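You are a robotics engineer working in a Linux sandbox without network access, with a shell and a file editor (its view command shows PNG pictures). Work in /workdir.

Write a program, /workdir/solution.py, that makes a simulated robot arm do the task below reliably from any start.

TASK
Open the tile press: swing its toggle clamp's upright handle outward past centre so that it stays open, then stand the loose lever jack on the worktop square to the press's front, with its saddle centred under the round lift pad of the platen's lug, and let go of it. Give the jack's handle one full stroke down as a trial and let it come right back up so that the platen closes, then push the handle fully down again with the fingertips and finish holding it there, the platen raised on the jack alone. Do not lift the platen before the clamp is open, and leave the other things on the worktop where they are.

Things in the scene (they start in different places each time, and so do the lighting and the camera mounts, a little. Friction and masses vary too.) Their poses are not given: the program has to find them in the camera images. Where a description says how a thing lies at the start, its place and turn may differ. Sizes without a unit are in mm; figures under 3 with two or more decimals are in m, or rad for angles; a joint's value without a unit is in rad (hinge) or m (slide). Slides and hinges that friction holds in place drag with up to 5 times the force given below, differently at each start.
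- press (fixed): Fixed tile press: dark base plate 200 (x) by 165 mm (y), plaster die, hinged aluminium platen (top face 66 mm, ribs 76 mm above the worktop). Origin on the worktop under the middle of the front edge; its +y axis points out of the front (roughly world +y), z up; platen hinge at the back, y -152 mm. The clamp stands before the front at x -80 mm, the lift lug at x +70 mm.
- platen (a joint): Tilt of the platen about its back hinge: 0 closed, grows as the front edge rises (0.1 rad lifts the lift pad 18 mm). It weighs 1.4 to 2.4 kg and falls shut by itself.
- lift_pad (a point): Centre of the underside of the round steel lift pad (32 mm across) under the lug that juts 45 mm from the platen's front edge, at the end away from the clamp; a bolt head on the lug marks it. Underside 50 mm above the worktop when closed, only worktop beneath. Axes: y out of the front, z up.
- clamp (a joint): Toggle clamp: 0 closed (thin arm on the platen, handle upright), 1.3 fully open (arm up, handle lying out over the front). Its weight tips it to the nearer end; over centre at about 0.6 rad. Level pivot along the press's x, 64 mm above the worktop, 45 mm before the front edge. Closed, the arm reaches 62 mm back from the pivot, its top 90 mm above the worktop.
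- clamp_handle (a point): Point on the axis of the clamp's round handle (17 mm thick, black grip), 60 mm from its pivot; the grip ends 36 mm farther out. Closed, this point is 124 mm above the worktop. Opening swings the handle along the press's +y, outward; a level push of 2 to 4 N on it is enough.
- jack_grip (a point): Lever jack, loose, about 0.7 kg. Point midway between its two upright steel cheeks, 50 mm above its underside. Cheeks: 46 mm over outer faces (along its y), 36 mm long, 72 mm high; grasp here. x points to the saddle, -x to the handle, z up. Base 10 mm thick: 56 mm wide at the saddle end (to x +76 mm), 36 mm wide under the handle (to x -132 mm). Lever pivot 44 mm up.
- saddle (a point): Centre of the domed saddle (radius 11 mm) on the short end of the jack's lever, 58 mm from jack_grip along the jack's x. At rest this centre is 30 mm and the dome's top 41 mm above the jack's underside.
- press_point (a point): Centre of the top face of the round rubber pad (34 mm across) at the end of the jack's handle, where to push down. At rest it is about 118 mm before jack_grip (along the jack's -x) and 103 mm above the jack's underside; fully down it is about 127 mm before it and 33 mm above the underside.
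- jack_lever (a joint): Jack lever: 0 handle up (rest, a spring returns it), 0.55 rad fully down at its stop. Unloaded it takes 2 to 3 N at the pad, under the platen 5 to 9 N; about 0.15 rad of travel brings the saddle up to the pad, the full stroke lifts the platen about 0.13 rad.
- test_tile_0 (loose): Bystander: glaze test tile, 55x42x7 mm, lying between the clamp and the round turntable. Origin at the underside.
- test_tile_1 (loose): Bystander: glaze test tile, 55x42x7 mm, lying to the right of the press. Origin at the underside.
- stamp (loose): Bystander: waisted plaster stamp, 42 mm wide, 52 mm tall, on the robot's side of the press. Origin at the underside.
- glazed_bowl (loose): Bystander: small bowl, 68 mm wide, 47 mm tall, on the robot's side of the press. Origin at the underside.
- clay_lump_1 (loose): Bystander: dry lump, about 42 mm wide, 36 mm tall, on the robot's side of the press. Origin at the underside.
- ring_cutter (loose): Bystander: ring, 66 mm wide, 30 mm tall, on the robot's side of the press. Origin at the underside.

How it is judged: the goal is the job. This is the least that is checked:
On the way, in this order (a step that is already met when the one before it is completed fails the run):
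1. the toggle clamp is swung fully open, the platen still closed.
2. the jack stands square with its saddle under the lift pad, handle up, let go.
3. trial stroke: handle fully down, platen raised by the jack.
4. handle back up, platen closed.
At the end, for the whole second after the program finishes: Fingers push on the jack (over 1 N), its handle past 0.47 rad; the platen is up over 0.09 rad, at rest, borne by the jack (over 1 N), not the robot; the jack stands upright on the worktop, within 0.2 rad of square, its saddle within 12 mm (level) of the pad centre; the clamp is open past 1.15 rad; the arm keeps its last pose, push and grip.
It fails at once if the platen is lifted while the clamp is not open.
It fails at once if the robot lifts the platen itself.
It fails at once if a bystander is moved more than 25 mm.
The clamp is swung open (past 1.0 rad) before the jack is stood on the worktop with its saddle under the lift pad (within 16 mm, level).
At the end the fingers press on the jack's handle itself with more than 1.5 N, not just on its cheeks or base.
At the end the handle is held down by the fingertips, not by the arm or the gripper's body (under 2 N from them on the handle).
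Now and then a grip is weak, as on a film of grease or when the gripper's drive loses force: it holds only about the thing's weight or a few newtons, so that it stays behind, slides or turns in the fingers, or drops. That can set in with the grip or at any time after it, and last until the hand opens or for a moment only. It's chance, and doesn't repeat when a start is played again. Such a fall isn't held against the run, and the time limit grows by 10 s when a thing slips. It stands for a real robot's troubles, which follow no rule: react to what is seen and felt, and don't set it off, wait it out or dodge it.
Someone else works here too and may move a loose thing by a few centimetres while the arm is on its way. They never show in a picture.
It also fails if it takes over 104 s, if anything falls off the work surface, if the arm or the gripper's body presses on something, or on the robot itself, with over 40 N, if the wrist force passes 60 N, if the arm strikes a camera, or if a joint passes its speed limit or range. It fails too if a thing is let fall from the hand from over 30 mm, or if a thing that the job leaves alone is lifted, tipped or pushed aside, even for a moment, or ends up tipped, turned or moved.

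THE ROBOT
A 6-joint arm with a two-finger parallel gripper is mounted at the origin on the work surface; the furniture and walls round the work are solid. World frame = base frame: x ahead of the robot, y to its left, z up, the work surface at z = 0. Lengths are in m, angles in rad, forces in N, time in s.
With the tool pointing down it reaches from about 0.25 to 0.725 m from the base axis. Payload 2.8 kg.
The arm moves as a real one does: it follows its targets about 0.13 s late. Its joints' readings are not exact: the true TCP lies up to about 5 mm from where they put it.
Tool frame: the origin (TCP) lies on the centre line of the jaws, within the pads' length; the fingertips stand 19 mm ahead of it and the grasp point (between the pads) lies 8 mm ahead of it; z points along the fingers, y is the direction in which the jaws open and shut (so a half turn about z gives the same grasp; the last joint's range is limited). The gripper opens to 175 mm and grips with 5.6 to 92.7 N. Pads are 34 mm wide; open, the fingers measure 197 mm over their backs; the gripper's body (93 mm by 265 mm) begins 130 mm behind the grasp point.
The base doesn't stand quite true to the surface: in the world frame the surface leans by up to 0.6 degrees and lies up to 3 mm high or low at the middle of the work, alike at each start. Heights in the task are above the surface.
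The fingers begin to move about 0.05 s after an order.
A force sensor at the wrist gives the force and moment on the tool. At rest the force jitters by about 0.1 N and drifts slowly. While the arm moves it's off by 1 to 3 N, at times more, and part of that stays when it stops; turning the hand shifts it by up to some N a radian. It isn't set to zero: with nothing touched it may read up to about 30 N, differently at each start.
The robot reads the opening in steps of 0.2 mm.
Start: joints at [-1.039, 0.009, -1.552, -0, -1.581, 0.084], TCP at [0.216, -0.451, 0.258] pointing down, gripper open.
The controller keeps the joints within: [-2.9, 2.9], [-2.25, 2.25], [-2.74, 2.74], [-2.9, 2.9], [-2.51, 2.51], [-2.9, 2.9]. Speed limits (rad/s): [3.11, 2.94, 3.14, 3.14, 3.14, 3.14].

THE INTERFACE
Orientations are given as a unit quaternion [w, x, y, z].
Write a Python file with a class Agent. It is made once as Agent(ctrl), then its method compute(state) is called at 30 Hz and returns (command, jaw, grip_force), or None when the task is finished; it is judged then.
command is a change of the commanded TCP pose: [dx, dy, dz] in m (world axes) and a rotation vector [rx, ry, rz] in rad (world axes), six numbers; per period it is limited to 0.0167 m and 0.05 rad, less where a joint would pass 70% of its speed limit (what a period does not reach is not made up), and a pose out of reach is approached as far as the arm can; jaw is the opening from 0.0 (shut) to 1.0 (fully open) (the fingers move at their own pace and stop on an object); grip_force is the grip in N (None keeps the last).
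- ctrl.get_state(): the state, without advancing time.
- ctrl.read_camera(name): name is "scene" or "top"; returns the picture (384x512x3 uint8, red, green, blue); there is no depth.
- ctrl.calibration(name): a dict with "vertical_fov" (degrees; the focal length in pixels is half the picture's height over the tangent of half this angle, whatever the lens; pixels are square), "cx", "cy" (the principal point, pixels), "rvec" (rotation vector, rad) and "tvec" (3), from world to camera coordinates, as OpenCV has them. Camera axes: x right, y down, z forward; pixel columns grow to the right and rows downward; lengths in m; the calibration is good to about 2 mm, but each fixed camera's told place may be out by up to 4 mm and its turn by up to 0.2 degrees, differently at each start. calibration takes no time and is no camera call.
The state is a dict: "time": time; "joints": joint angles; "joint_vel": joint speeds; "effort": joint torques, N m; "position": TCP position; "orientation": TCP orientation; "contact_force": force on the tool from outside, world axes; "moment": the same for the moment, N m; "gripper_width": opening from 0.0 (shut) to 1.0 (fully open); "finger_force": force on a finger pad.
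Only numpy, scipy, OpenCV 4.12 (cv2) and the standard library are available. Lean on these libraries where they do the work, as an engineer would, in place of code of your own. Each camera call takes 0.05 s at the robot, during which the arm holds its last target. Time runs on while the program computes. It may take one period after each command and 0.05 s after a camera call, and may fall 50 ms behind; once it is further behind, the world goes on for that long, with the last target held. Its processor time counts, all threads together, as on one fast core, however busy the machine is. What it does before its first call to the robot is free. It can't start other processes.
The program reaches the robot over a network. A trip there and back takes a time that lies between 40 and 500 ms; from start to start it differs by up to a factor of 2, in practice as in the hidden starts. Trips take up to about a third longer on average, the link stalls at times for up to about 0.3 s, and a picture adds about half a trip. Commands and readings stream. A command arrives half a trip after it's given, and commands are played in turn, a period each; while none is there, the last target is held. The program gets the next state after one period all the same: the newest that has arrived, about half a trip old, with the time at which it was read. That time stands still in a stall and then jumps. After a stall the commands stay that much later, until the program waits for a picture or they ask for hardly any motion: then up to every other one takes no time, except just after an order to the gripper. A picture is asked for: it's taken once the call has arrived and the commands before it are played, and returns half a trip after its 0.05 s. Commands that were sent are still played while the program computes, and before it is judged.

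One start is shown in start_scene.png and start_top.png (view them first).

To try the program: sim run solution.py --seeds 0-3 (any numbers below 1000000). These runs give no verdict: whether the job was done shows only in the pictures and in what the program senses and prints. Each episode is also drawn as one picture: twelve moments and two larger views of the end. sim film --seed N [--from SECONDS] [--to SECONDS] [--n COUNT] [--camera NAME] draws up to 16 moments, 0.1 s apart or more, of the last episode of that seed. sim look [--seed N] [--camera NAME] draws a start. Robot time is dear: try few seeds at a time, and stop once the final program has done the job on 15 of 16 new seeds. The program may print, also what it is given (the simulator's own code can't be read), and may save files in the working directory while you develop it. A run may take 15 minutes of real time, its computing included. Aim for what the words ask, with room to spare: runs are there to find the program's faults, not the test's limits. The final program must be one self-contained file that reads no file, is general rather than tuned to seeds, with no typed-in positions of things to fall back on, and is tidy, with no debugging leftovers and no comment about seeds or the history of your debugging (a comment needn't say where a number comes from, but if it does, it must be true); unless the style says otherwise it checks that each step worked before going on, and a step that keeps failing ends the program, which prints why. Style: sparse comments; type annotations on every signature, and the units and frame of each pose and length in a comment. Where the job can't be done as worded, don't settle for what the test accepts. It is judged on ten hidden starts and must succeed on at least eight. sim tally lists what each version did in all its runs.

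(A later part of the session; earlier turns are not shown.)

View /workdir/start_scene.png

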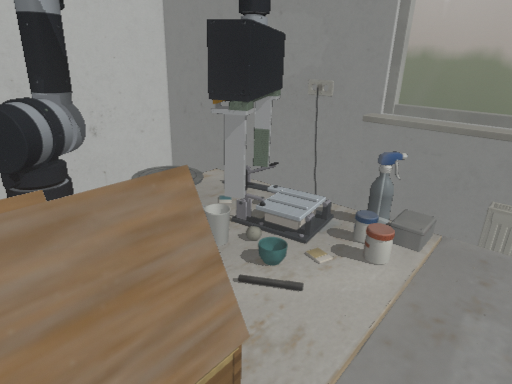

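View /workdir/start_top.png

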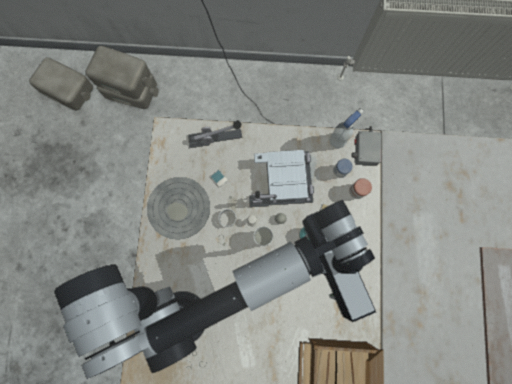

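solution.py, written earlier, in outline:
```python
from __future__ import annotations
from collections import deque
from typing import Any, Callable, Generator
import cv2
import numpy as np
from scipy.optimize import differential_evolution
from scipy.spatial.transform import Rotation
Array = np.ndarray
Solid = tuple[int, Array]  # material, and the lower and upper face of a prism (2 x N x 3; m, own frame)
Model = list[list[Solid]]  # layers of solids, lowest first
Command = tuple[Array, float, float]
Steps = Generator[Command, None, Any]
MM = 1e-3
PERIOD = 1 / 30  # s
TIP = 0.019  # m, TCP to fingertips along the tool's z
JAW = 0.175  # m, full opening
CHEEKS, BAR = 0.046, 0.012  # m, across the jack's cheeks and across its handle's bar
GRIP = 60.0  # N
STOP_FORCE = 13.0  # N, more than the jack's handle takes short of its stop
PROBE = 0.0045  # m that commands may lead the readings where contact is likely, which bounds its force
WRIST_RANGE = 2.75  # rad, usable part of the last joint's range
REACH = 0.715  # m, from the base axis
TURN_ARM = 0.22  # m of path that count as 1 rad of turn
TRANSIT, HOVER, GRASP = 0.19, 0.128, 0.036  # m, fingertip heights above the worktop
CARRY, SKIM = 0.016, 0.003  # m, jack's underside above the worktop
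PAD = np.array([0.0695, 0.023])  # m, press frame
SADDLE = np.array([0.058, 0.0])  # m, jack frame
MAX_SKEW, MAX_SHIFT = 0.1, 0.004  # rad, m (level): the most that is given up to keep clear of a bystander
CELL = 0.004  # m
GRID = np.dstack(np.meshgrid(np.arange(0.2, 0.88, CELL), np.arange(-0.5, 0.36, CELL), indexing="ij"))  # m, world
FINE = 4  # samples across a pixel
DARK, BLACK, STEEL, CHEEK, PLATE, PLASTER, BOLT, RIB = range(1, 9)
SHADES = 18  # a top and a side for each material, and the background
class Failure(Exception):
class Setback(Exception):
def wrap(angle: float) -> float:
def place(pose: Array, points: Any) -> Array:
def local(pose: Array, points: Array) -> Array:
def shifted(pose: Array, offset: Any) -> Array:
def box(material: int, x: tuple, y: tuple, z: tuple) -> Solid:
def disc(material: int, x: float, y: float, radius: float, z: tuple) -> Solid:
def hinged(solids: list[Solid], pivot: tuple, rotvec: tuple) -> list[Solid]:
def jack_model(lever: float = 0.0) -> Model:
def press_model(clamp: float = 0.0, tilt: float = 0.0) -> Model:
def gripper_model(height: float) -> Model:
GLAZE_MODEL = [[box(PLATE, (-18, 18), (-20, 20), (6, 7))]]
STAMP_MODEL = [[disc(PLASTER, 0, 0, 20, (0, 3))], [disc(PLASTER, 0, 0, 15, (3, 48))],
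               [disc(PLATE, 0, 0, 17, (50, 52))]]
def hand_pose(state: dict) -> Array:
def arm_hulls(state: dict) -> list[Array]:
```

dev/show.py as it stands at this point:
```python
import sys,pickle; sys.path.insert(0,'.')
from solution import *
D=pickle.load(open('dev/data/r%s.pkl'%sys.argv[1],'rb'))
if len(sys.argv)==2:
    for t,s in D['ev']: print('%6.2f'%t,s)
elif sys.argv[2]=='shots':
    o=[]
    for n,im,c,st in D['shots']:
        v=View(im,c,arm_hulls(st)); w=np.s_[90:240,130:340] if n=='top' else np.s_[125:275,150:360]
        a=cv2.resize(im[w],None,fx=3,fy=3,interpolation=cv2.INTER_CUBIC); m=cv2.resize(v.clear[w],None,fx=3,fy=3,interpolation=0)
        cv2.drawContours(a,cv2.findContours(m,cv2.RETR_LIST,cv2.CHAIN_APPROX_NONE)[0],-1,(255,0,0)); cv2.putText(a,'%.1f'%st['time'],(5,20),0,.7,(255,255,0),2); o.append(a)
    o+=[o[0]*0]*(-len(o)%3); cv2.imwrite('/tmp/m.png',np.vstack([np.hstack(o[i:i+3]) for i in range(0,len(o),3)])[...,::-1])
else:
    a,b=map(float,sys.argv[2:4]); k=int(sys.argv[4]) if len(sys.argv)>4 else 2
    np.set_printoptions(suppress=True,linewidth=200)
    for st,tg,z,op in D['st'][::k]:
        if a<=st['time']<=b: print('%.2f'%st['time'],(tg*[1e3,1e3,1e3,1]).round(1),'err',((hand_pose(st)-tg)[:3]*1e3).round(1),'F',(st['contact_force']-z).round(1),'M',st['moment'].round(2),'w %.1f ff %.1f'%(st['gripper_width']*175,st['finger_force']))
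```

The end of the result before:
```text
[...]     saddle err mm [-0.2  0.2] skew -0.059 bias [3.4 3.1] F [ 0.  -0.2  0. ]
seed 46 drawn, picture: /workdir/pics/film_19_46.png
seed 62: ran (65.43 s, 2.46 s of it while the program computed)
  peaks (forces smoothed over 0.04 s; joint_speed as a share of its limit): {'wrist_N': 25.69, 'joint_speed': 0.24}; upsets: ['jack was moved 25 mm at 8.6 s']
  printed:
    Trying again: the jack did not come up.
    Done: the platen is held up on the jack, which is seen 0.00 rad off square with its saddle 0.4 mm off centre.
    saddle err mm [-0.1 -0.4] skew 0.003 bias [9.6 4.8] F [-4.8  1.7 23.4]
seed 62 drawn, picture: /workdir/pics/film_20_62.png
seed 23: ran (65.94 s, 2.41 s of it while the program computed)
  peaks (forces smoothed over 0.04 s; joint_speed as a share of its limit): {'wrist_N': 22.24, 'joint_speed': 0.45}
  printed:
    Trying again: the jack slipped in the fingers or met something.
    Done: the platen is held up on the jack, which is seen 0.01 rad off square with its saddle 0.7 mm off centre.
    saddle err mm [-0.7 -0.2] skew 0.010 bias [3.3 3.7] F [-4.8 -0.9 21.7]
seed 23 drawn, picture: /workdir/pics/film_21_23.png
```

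```bash
cd /workdir; python3 dev/show.py 62 | grep -v 'goal\|carry' | sed -n 8,42p; python3 dev/show.py 23 | grep -v 'goal\|carry' | sed -n 8,42p; cat > dev/t10.py <<'E'
import sys,pickle,glob; sys.path.insert(0,'.')
from solution import *
o=[]
for f in sorted(glob.glob('dev/data/r*.pkl')):
    D=pickle.load(open(f,'rb'))
    if not D.get('press'): continue
    p=D['press'][0]
    for n,im,c,st in [s for s in D['shots'] if s[0]=='scene'][:2]:
        v=View(im,c,arm_hulls(st)); r=[fit(v,press_model(1.3,t),p,4,2) for t in (0,.06,.125)]
        print(f[9:],'down' if st['position'][2]<.1 else 'up  ',[(round(x[1],2),((x[0]-p)[:2]*1e3).round().tolist()) for x in r])
        if '46' in f or '62' in f:
            a=cv2.resize(im[150:260,200:360],None,fx=6,fy=6,interpolation=cv2.INTER_CUBIC); k=0 if st['position'][2]>.1 else 2
            for l in press_model(1.3,(0,.06,.125)[k]):
                for _,e in l: cv2.polylines(a,[((v.project(place(r[k][0],e[1]))-(200,150)+.5)*6).astype(np.int32)],True,(255,0,0))
            o.append(a)
cv2.imwrite('/tmp/m.png',np.vstack([np.hstack(o[:2]),np.hstack(o[2:4])])[...,::-1])
E
python3 dev/t10.py
```

View /tmp/m.png

```text
 10.22 track_jack [0.559  0.1214 2.9488] 0.7409 cpu 0.17
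 10.22 < see_jack  [ 0.5838  0.2637  0.19   -0.1876] F [ 0.1 -0.3  0. ]
 10.22 < open_clamp  [ 0.5838  0.2637  0.19   -0.1876] F [ 0.1 -0.3  0. ]
 10.22 > stand_jack
 10.22 > bring_in
 10.22 > fetch
 10.22 > hover
 12.73 track_jack [0.5599 0.1213 2.9604] 0.8883 cpu 0.16
 12.73 bias [0.0043 0.0067]
 13.47 < hover True [ 0.5633  0.1281  0.128  -0.1928] F [-0.1 -0.2  0.3]
 13.47 > grasp
 13.47 > reach_down
 18.23 < reach_down  [ 0.5633  0.1281  0.036  -0.1928] F [ 0.1 -0.2 -0.3]
 18.23 > pinch
 19.03 < pinch  [ 0.5633  0.1281  0.036  -0.1928] F [-0.9 -2.4  1.6]
 19.97 > let_go
 21.10 < let_go  [ 0.5633  0.1281  0.128  -0.1928] F [ 0.9 -1.   1.3]
 21.10 > see_jack
 22.92 track_jack [0.5595 0.1212 2.9454] 0.8048 cpu 0.17
 22.92 < see_jack  [ 0.5633  0.2681  0.19   -0.1928] F [-0.2  0.3 -0.1]
 22.92 > bring_in
 22.92 > fetch
 22.92 > hover
 25.41 track_jack [0.5607 0.1221 2.9745] 0.9015 cpu 0.16
 25.41 bias [0.0043 0.0069]
 25.93 < hover True [ 0.5639  0.1281  0.128  -0.1962] F [-0.1  0.4  0.4]
 25.93 > grasp
 25.93 > reach_down
 30.32 < reach_down  [ 0.5639  0.1281  0.036  -0.1962] F [-0.1 -0.2 -0.5]
 30.32 > pinch
 31.09 < pinch  [ 0.5639  0.1281  0.036  -0.1962] F [-0.1  0.1 -0.3]
 32.19 < grasp  [ 0.5639  0.1281  0.052  -0.1962] F [-0.2  0.2  0. ]
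 39.06 < fetch  [ 0.5828 -0.1599  0.0356  1.5117] F [-3.2  0.3 17.6]
 39.06 track_jack [ 0.5739 -0.1595  4.6533] 0.8518 cpu 0.04
 39.06 bias [0.0093 0.0048]
 10.11 track_jack [ 0.7091 -0.0289  1.5323] 0.8401 cpu 0.17
 10.11 < see_jack  [ 0.6866  0.1075  0.19   -1.6083] F [ 0.5 -0.9 -0.3]
 10.11 < open_clamp  [ 0.6866  0.1075  0.19   -1.6083] F [ 0.5 -0.9 -0.3]
 10.11 > stand_jack
 10.11 > bring_in
 10.11 > fetch
 10.11 > hover
 12.78 track_jack [ 0.7096 -0.0288  1.5207] 0.8022 cpu 0.16
 12.78 bias [0.0011 0.0051]
 13.57 < hover True [ 0.7102 -0.0239  0.128  -1.6093] F [ 0.7 -1.2 -0.2]
 13.57 > grasp
 13.57 > reach_down
 17.57 < reach_down  [ 0.7102 -0.0239  0.036  -1.6093] F [-0.1  0.1  0.2]
 17.57 > pinch
 18.31 < pinch  [ 0.7102 -0.0239  0.036  -1.6093] F [-2.   0.3  1.5]
 19.23 < grasp  [ 0.7102 -0.0239  0.052  -1.6093] F [-0.   0.1 -0. ]
 25.51 > let_go
 26.59 < let_go  [ 0.628  -0.137   0.128   1.4561] F [-0.3 -0.7  5.1]
 26.59 > see_jack
 28.56 track_jack [ 0.6253 -0.1452  4.5835] 0.8468 cpu 0.16
 28.56 < see_jack  [0.6277 0.003  0.19   1.4557] F [0.2 0.4 4.3]
 28.56 > bring_in
 28.56 > fetch
 28.56 > hover
 30.98 track_jack [ 0.6253 -0.1458  4.5673] 0.8652 cpu 0.16
 30.98 bias [0.002  0.0038]
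 31.50 < hover True [ 0.6273 -0.1414  0.128   1.4419] F [0.1 0.7 4.7]
 31.50 > grasp
 31.50 > reach_down
 35.47 < reach_down  [ 0.6273 -0.1414  0.036   1.4419] F [-0.3 -0.  -0.2]
 35.47 > pinch
 36.22 < pinch  [ 0.6273 -0.1414  0.036   1.4419] F [-1.5  0.1  1.2]
 37.10 < grasp  [ 0.6273 -0.1414  0.052   1.4419] F [-0.1  0.1 -0.3]
 40.74 < fetch  [ 0.6286 -0.1384  0.0361  1.4557] F [-3.1  1.1 17. ]
 40.74 track_jack [ 0.626  -0.1412  4.5973] 0.804 cpu 0.04
r0.pkl down [(0.28, [2.0, -1.0]), (0.36, [2.0, -1.0]), (0.63, [1.0, -2.0])]
r0.pkl up   [(0.6, [-1.0, -2.0]), (0.22, [-0.0, -2.0]), (0.26, [2.0, -1.0])]
r23.pkl down [(0.38, [2.0, 4.0]), (0.41, [2.0, 4.0]), (0.46, [1.0, 3.0])]
r23.pkl up   [(0.43, [1.0, 4.0]), (0.37, [2.0, 4.0]), (0.36, [2.0, 4.0])]
r24.pkl down [(0.11, [-0.0, -1.0]), (0.28, [1.0, -4.0]), (0.53, [-6.0, -8.0])]
r24.pkl up   [(0.45, [-6.0, -7.0]), (0.14, [1.0, -1.0]), (0.2, [-3.0, -5.0])]
r4.pkl down [(0.25, [4.0, 1.0]), (0.33, [3.0, 1.0]), (0.65, [3.0, 1.0])]
r4.pkl up   [(0.63, [1.0, 0.0]), (0.22, [-1.0, -1.0]), (0.25, [4.0, 2.0])]
r44.pkl down [(0.27, [4.0, 3.0]), (0.37, [3.0, 3.0]), (0.55, [3.0, 3.0])]
r44.pkl up   [(0.54, [2.0, 2.0]), (0.25, [-3.0, 0.0]), (0.32, [4.0, 5.0])]
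r46.pkl down [(0.19, [-2.0, -2.0]), (0.3, [-2.0, -2.0]), (0.44, [-7.0, -4.0])]
r46.pkl up   [(0.16, [2.0, 1.0]), (0.2, [-2.0, -1.0]), (0.2, [-5.0, -2.0])]
r47.pkl down [(0.25, [-1.0, -0.0]), (0.35, [-0.0, -0.0]), (0.63, [-3.0, -1.0])]
r47.pkl up   [(0.6, [-4.0, -1.0]), (0.23, [-2.0, 0.0]), (0.25, [-1.0, 0.0])]
r62.pkl down [(0.25, [6.0, -2.0]), (0.25, [3.0, -3.0]), (0.56, [4.0, -3.0])]
r62.pkl up   [(0.52, [4.0, -4.0]), (0.21, [-3.0, -5.0]), (0.22, [5.0, -1.0])]
```

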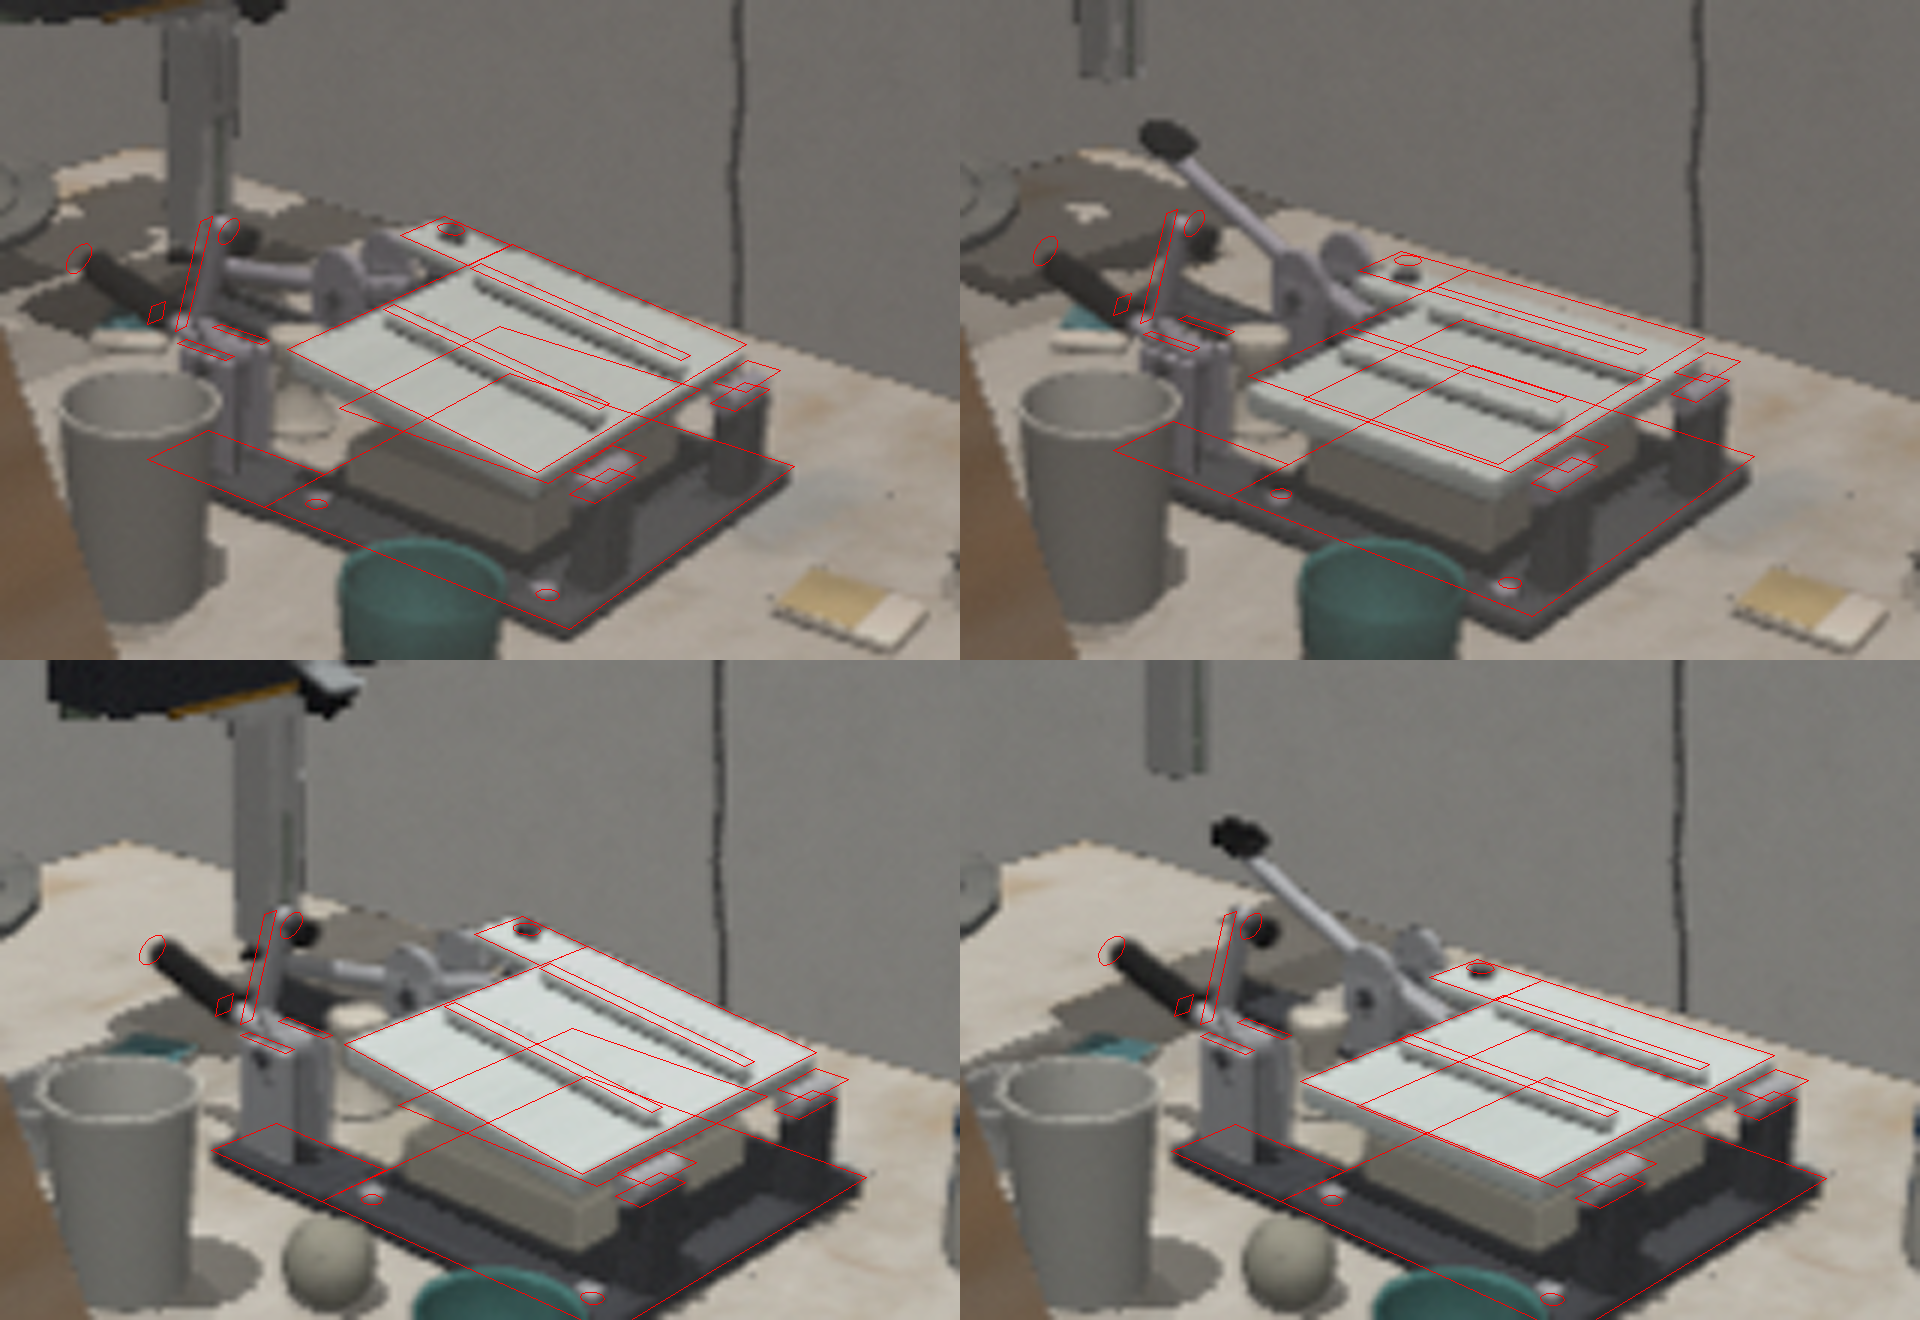

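```bash
cd /workdir; python3 dev/show.py 62 18.7 20.4 2; echo; python3 dev/show.py 23 19.2 25.9 4
```

```text
18.70 [563.3 128.1  36.   -0.2] err [-0.1 -0.1  0.1] F [-0.3  0.1  0.1] M [ 0.09 -0.2  -0.14] w 75.7 ff 0.0
18.77 [563.3 128.1  36.   -0.2] err [-0.1 -0.1  0.1] F [-0.3  0.2  0.1] M [ 0.08 -0.19 -0.13] w 67.0 ff 0.0
18.81 [563.3 128.1  36.   -0.2] err [-0.1 -0.1  0.1] F [-0.2  0.  -0.1] M [ 0.08 -0.19 -0.12] w 62.7 ff 0.0
18.90 [563.3 128.1  36.   -0.2] err [-0.1 -0.1  0.1] F [-0.3  0.1  0. ] M [ 0.07 -0.21 -0.13] w 54.1 ff 0.0
18.94 [563.3 128.1  36.   -0.2] err [-0.1 -0.1  0.1] F [-0.2  0.1  0. ] M [ 0.07 -0.21 -0.14] w 50.2 ff 0.0
19.03 [563.3 128.1  36.3  -0.2] err [-0.1 -0.1 -0.2] F [-0.5 -0.3  0.7] M [ 0.15 -0.19 -0.14] w 45.8 ff 60.0
19.10 [563.3 128.1  37.7  -0.2] err [-0.1 -0.1 -1.6] F [-0.5 -0.4  0.9] M [ 0.08 -0.18 -0.14] w 45.8 ff 60.0
19.17 [563.3 128.1  40.2  -0.2] err [-0.1 -0.1 -4.1] F [-0.5 -0.4  0.9] M [ 0.07 -0.18 -0.14] w 45.8 ff 60.0
19.23 [563.3 128.1  43.5  -0.2] err [-0.  -0.  -7.4] F [-0.8  0.8  1.1] M [ 0.5  -0.11 -0.14] w 45.9 ff 18.4
19.29 [563.3 128.1  46.8  -0.2] err [ -0.   -0.  -10.7] F [-0.5  0.7  0.4] M [ 0.43 -0.17 -0.14] w 45.9 ff 13.6
19.36 [563.3 128.1  49.9  -0.2] err [ -0.   -0.  -13.8] F [-0.5  0.7  0.4] M [ 0.43 -0.17 -0.13] w 45.9 ff 13.4
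19.43 [563.3 128.1  51.7  -0.2] err [ -0.   -0.  -15.6] F [-0.3  0.8 -1.7] M [ 0.45 -0.23 -0.13] w 45.9 ff 13.4
19.50 [563.3 128.1  52.   -0.2] err [ -0.6  -0.2 -14.8] F [ 0.4  1.2 -1.5] M [ 0.48 -0.34 -0.1 ] w 45.9 ff 13.4
19.57 [563.3 128.1  52.   -0.2] err [ -1.2  -0.4 -11.8] F [ 0.4  1.6 -1.5] M [ 0.48 -0.24 -0.11] w 45.9 ff 13.4
19.63 [563.3 128.1  52.   -0.2] err [-0.9 -0.3 -7.7] F [-0.1  0.6 -1.2] M [ 0.13 -0.2  -0.1 ] w 45.9 ff 13.4
19.70 [563.3 128.1  52.   -0.2] err [-0.4 -0.2 -3.8] F [-0.2 -1.  -0. ] M [-0.12 -0.14 -0.16] w 45.9 ff 13.4
19.75 [563.3 128.1  52.   -0.2] err [-0.1 -0.1 -1.7] F [-0.2 -1.6 -0.2] M [-0.11 -0.15 -0.17] w 45.9 ff 13.4
19.83 [563.3 128.1  52.   -0.2] err [ 0.1 -0.  -0.1] F [-0.1 -0.8 -0.7] M [-0.11 -0.16 -0.16] w 45.9 ff 13.4
19.90 [563.3 128.1  52.   -0.2] err [ 0.1 -0.   0.1] F [-0.  -0.5 -1.2] M [-0.06 -0.27 -0.15] w 45.9 ff 13.4
19.97 [563.3 128.1  52.   -0.2] err [ 0.  -0.1  0.1] F [-0.  -0.2 -1.3] M [-0.   -0.28 -0.15] w 45.9 ff 13.4
20.03 [563.3 128.1  52.   -0.2] err [ 0.  -0.1  0.2] F [-0.1 -0.1 -1.4] M [ 0.04 -0.26 -0.17] w 45.9 ff 13.4
20.10 [563.3 128.1  52.   -0.2] err [-0.  -0.1  0.2] F [-0.2 -0.  -1.3] M [ 0.07 -0.24 -0.16] w 45.9 ff 13.4
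20.17 [563.3 128.1  52.   -0.2] err [-0.  -0.1  0.3] F [-0.3 -0.  -1.4] M [ 0.1  -0.21 -0.17] w 45.9 ff 13.4
20.23 [563.3 128.1  52.   -0.2] err [-0.  -0.1  0.3] F [-0.4  0.3  0. ] M [ 0.07 -0.2  -0.13] w 47.7 ff 0.0
20.30 [563.3 128.1  52.   -0.2] err [ 0.1 -0.   0.4] F [-0.3  0.3 -0.1] M [ 0.07 -0.2  -0.14] w 60.9 ff 0.0
20.35 [563.3 128.1  52.6  -0.2] err [ 0.1 -0.  -0.1] F [-0.3  0.3 -0. ] M [ 0.08 -0.19 -0.13] w 65.5 ff 0.0

19.20 [710.2 -23.9  52.   -1.6] err [-0.2 -0.1 -0. ] F [-0.1  0.2 -7.5] M [ 0.04 -0.01  0.42] w 45.8 ff 59.9
19.34 [710.2 -23.9  52.   -1.6] err [-0.2 -0.1 -0. ] F [-0.1  0.1 -0.2] M [ 0.04 -0.03  0.41] w 45.8 ff 59.9
19.48 [710.2 -23.9  52.   -1.6] err [-0.1 -0.1  0.2] F [0.  0.1 0. ] M [ 0.04 -0.04  0.41] w 45.8 ff 59.9
19.60 [710.  -24.5  52.   -1.6] err [0.1 0.5 0.2] F [0.  0.  0.1] M [ 0.04 -0.03  0.41] w 45.8 ff 59.9
19.73 [709.4 -26.6  52.   -1.6] err [0.7 2.7 0.2] F [ 0.   0.  -0.1] M [ 0.04 -0.03  0.41] w 45.8 ff 59.9
19.88 [708.3 -30.2  52.   -1.5] err [1.8 6.2 0.2] F [-0.2  0.8 -0.3] M [ 0.11 -0.02  0.41] w 45.8 ff 59.9
20.00 [706.9 -34.6  52.   -1.4] err [3.4 9.3 1.1] F [ 0.8  0.5 -0.6] M [ 0.08 -0.01  0.45] w 45.8 ff 59.9
20.14 [705.4 -38.8  52.   -1.3] err [ 4.4 10.1  2.1] F [-1.1  1.8 -0.1] M [ 0.05 -0.03  0.52] w 45.8 ff 59.9
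20.26 [703.8 -42.9  52.   -1.2] err [ 4.2 10.4  2. ] F [-0.8  0.9 -0.5] M [ 0.03 -0.01  0.59] w 45.8 ff 59.9
20.41 [702.1 -46.8  52.   -1.1] err [3.5 9.4 2. ] F [-0.4 -0.1  2.4] M [0.01 0.07 0.66] w 45.8 ff 59.9
20.54 [700.4 -50.5  52.   -1. ] err [3.7 9.1 2. ] F [0.3 0.2 1.6] M [-0.   -0.01  0.73] w 45.8 ff 59.9
20.67 [698.5 -54.1  52.   -0.9] err [4. 9. 2.] F [0.1 0.3 0.4] M [-0.03 -0.01  0.8 ] w 45.8 ff 59.9
20.80 [696.7 -57.7  52.   -0.8] err [4.1 8.7 2. ] F [0.5 1.4 0.3] M [-0.03 -0.01  0.86] w 45.8 ff 59.9
20.93 [694.7 -61.1  52.   -0.7] err [4.3 8.4 2. ] F [-0.1  1.   0.9] M [-0.04 -0.01  0.9 ] w 45.8 ff 59.9
21.05 [692.7 -64.3  52.   -0.6] err [4.7 8.6 2. ] F [ 0.3  1.1 -0.3] M [-0.05 -0.    0.93] w 45.8 ff 59.9
21.20 [690.6 -67.5  52.   -0.5] err [4.6 7.9 2. ] F [-0.6  0.5 -0.4] M [-0.05 -0.01  0.98] w 45.8 ff 59.9
21.34 [688.4 -70.6  52.   -0.4] err [4.6 7.5 2. ] F [-0.2  0.1  0.7] M [-0.08 -0.01  0.99] w 45.8 ff 59.9
21.46 [686.2 -73.7  52.   -0.3] err [5.  7.7 2. ] F [0.2 0.6 0.9] M [-0.1  0.   1. ] w 45.8 ff 59.9
21.58 [683.9 -76.6  52.   -0.2] err [5.3 7.7 2. ] F [-1.2  0.6 -0.7] M [-0.1  -0.02  1.01] w 45.8 ff 59.9
21.73 [681.6 -79.5  52.   -0.1] err [5.2 7.2 2. ] F [-0.2  0.7  0.2] M [-0.1  -0.03  1.01] w 45.8 ff 59.9
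21.87 [679.2 -82.3  52.   -0.1] err [5.3 7.  2. ] F [-0.7  0.7  0.7] M [-0.13 -0.02  1.  ] w 45.8 ff 59.9
22.00 [676.8 -85.1  52.    0. ] err [5.5 6.9 2. ] F [-1.3  0.3  0.8] M [-0.13 -0.04  0.97] w 45.8 ff 59.9
22.13 [674.3 -87.8  52.    0.1] err [5.6 6.7 2.1] F [-1.   0.3  0.4] M [-0.14 -0.05  0.93] w 45.8 ff 59.9
22.26 [671.7 -90.5  52.    0.2] err [6.1 6.8 2.1] F [0.7 1.5 0.2] M [-0.09 -0.16  0.92] w 45.8 ff 60.0
22.41 [669.1 -93.1  52.    0.3] err [6.4 6.7 2.3] F [0.5 1.9 0.5] M [-0.2  -0.27  0.84] w 45.8 ff 60.0
22.52 [666.4 -95.7  52.    0.4] err [7.2 7.3 2.3] F [-0.8  0.5  1.1] M [-0.18 -0.24  0.79] w 45.8 ff 60.0
22.67 [663.6 -98.3  52.    0.5] err [7.2 7.1 2.3] F [-0.7  0.9  1.7] M [-0.17 -0.24  0.73] w 45.8 ff 60.0
22.76 [ 660.8 -101.    52.     0.6] err [8.2 7.9 2.3] F [-1.4  1.2  0.3] M [-0.17 -0.25  0.68] w 45.8 ff 60.0
22.93 [ 657.8 -103.6   52.     0.7] err [7.6 7.1 2.3] F [-0.6  1.6  0.9] M [-0.17 -0.24  0.59] w 45.8 ff 60.0
23.07 [ 654.9 -106.3   52.     0.8] err [7.9 7.3 2.3] F [-0.8 -0.9  0.7] M [-0.15 -0.27  0.5 ] w 45.8 ff 60.0
23.20 [ 651.8 -109.1   52.     0.9] err [8.4 7.6 2.3] F [ 0.7 -0.5  0.8] M [-0.12 -0.26  0.44] w 45.8 ff 60.0
23.33 [ 648.6 -111.9   52.     1. ] err [8.6 7.8 2.3] F [ 0.9 -0.   1.5] M [-0.13 -0.26  0.33] w 45.8 ff 60.0
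23.48 [ 645.2 -115.    52.     1.1] err [8.8 8.  2.3] F [-0.8  1.   1.8] M [-0.12 -0.27  0.24] w 45.8 ff 60.0
23.57 [ 641.7 -118.4   52.     1.2] err [10.   9.3  2.3] F [-1.   1.2  1.3] M [-0.11 -0.29  0.16] w 45.8 ff 60.0
23.73 [ 637.9 -122.2   52.     1.3] err [9.9 9.7 2.3] F [-0.7  0.8  0.5] M [-0.11 -0.29  0.05] w 45.8 ff 60.0
23.87 [ 633.8 -127.    52.     1.4] err [10.7 11.4  2.3] F [-0.9  0.4  0.6] M [-0.08 -0.29 -0.04] w 45.8 ff 60.0
24.00 [ 630.1 -132.3   52.     1.4] err [10.7 13.1  2.3] F [-1.1  0.8  0.1] M [-0.06 -0.31 -0.13] w 45.8 ff 60.0
24.14 [ 627.8 -136.9   52.     1.5] err [ 8.9 13.3  2.3] F [-0.8  0.1  1.9] M [-0.05 -0.29 -0.23] w 45.8 ff 60.0
24.27 [ 627.7 -137.    52.     1.5] err [5.2 8.8 2.3] F [-1.   0.6  1.2] M [-0.09 -0.24 -0.3 ] w 45.8 ff 60.0
24.41 [ 627.7 -137.    52.     1.5] err [1.7 3.3 2.4] F [-1.4  0.3  0.6] M [-0.13 -0.18 -0.33] w 45.8 ff 60.0
24.54 [ 627.7 -137.    52.     1.5] err [0.5 0.3 1.8] F [-0.8 -0.   1.4] M [-0.11 -0.28 -0.37] w 45.8 ff 60.0
24.67 [ 627.7 -137.    52.     1.5] err [0.2 0.1 1.1] F [-1.1  0.2  0.8] M [-0.1  -0.27 -0.37] w 45.8 ff 60.0
24.77 [ 627.7 -137.    52.     1.5] err [0.2 0.1 0.8] F [-1.2 -0.   2. ] M [-0.06 -0.27 -0.36] w 45.8 ff 60.0
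24.93 [ 627.7 -137.    52.     1.5] err [0.2 0.1 0.7] F [-1.5 -0.3  3.2] M [-0.02 -0.22 -0.34] w 45.8 ff 60.0
25.07 [ 627.7 -137.    49.8    1.5] err [0.2 0.1 2.8] F [-0.  0.  1.] M [ 0.07 -0.23 -0.34] w 45.8 ff 60.0
25.20 [ 627.7 -137.    48.2    1.5] err [0.2 0.1 4.3] F [-0.2 -0.1  1.8] M [ 0.14 -0.15 -0.32] w 45.8 ff 60.0
25.33 [ 627.8 -137.    48.7    1.5] err [ 0.3 -0.   3.1] F [-1.5 -0.6  6.9] M [ 0.7   0.2  -0.15] w 45.8 ff 60.0
25.47 [ 628.  -137.    52.1    1.5] err [ 0.3 -0.3 -1. ] F [-1.5 -0.8  7.9] M [ 0.69  0.2  -0.16] w 45.8 ff 60.0
25.60 [ 628.  -137.    52.1    1.5] err [ 0.4 -0.3 -1.4] F [-0.9 -1.3  8.4] M [ 0.53 -0.07 -0.29] w 45.8 ff 60.0
25.73 [ 628.  -137.    52.1    1.5] err [ 0.4 -0.3 -1.3] F [-0.  1.  4.] M [-0.05 -0.23 -0.34] w 47.5 ff 0.0
25.85 [ 628.  -137.    52.6    1.5] err [ 0.  -0.2 -1.2] F [-0.4  1.   4.5] M [-0.08 -0.21 -0.35] w 64.8 ff 0.0
```

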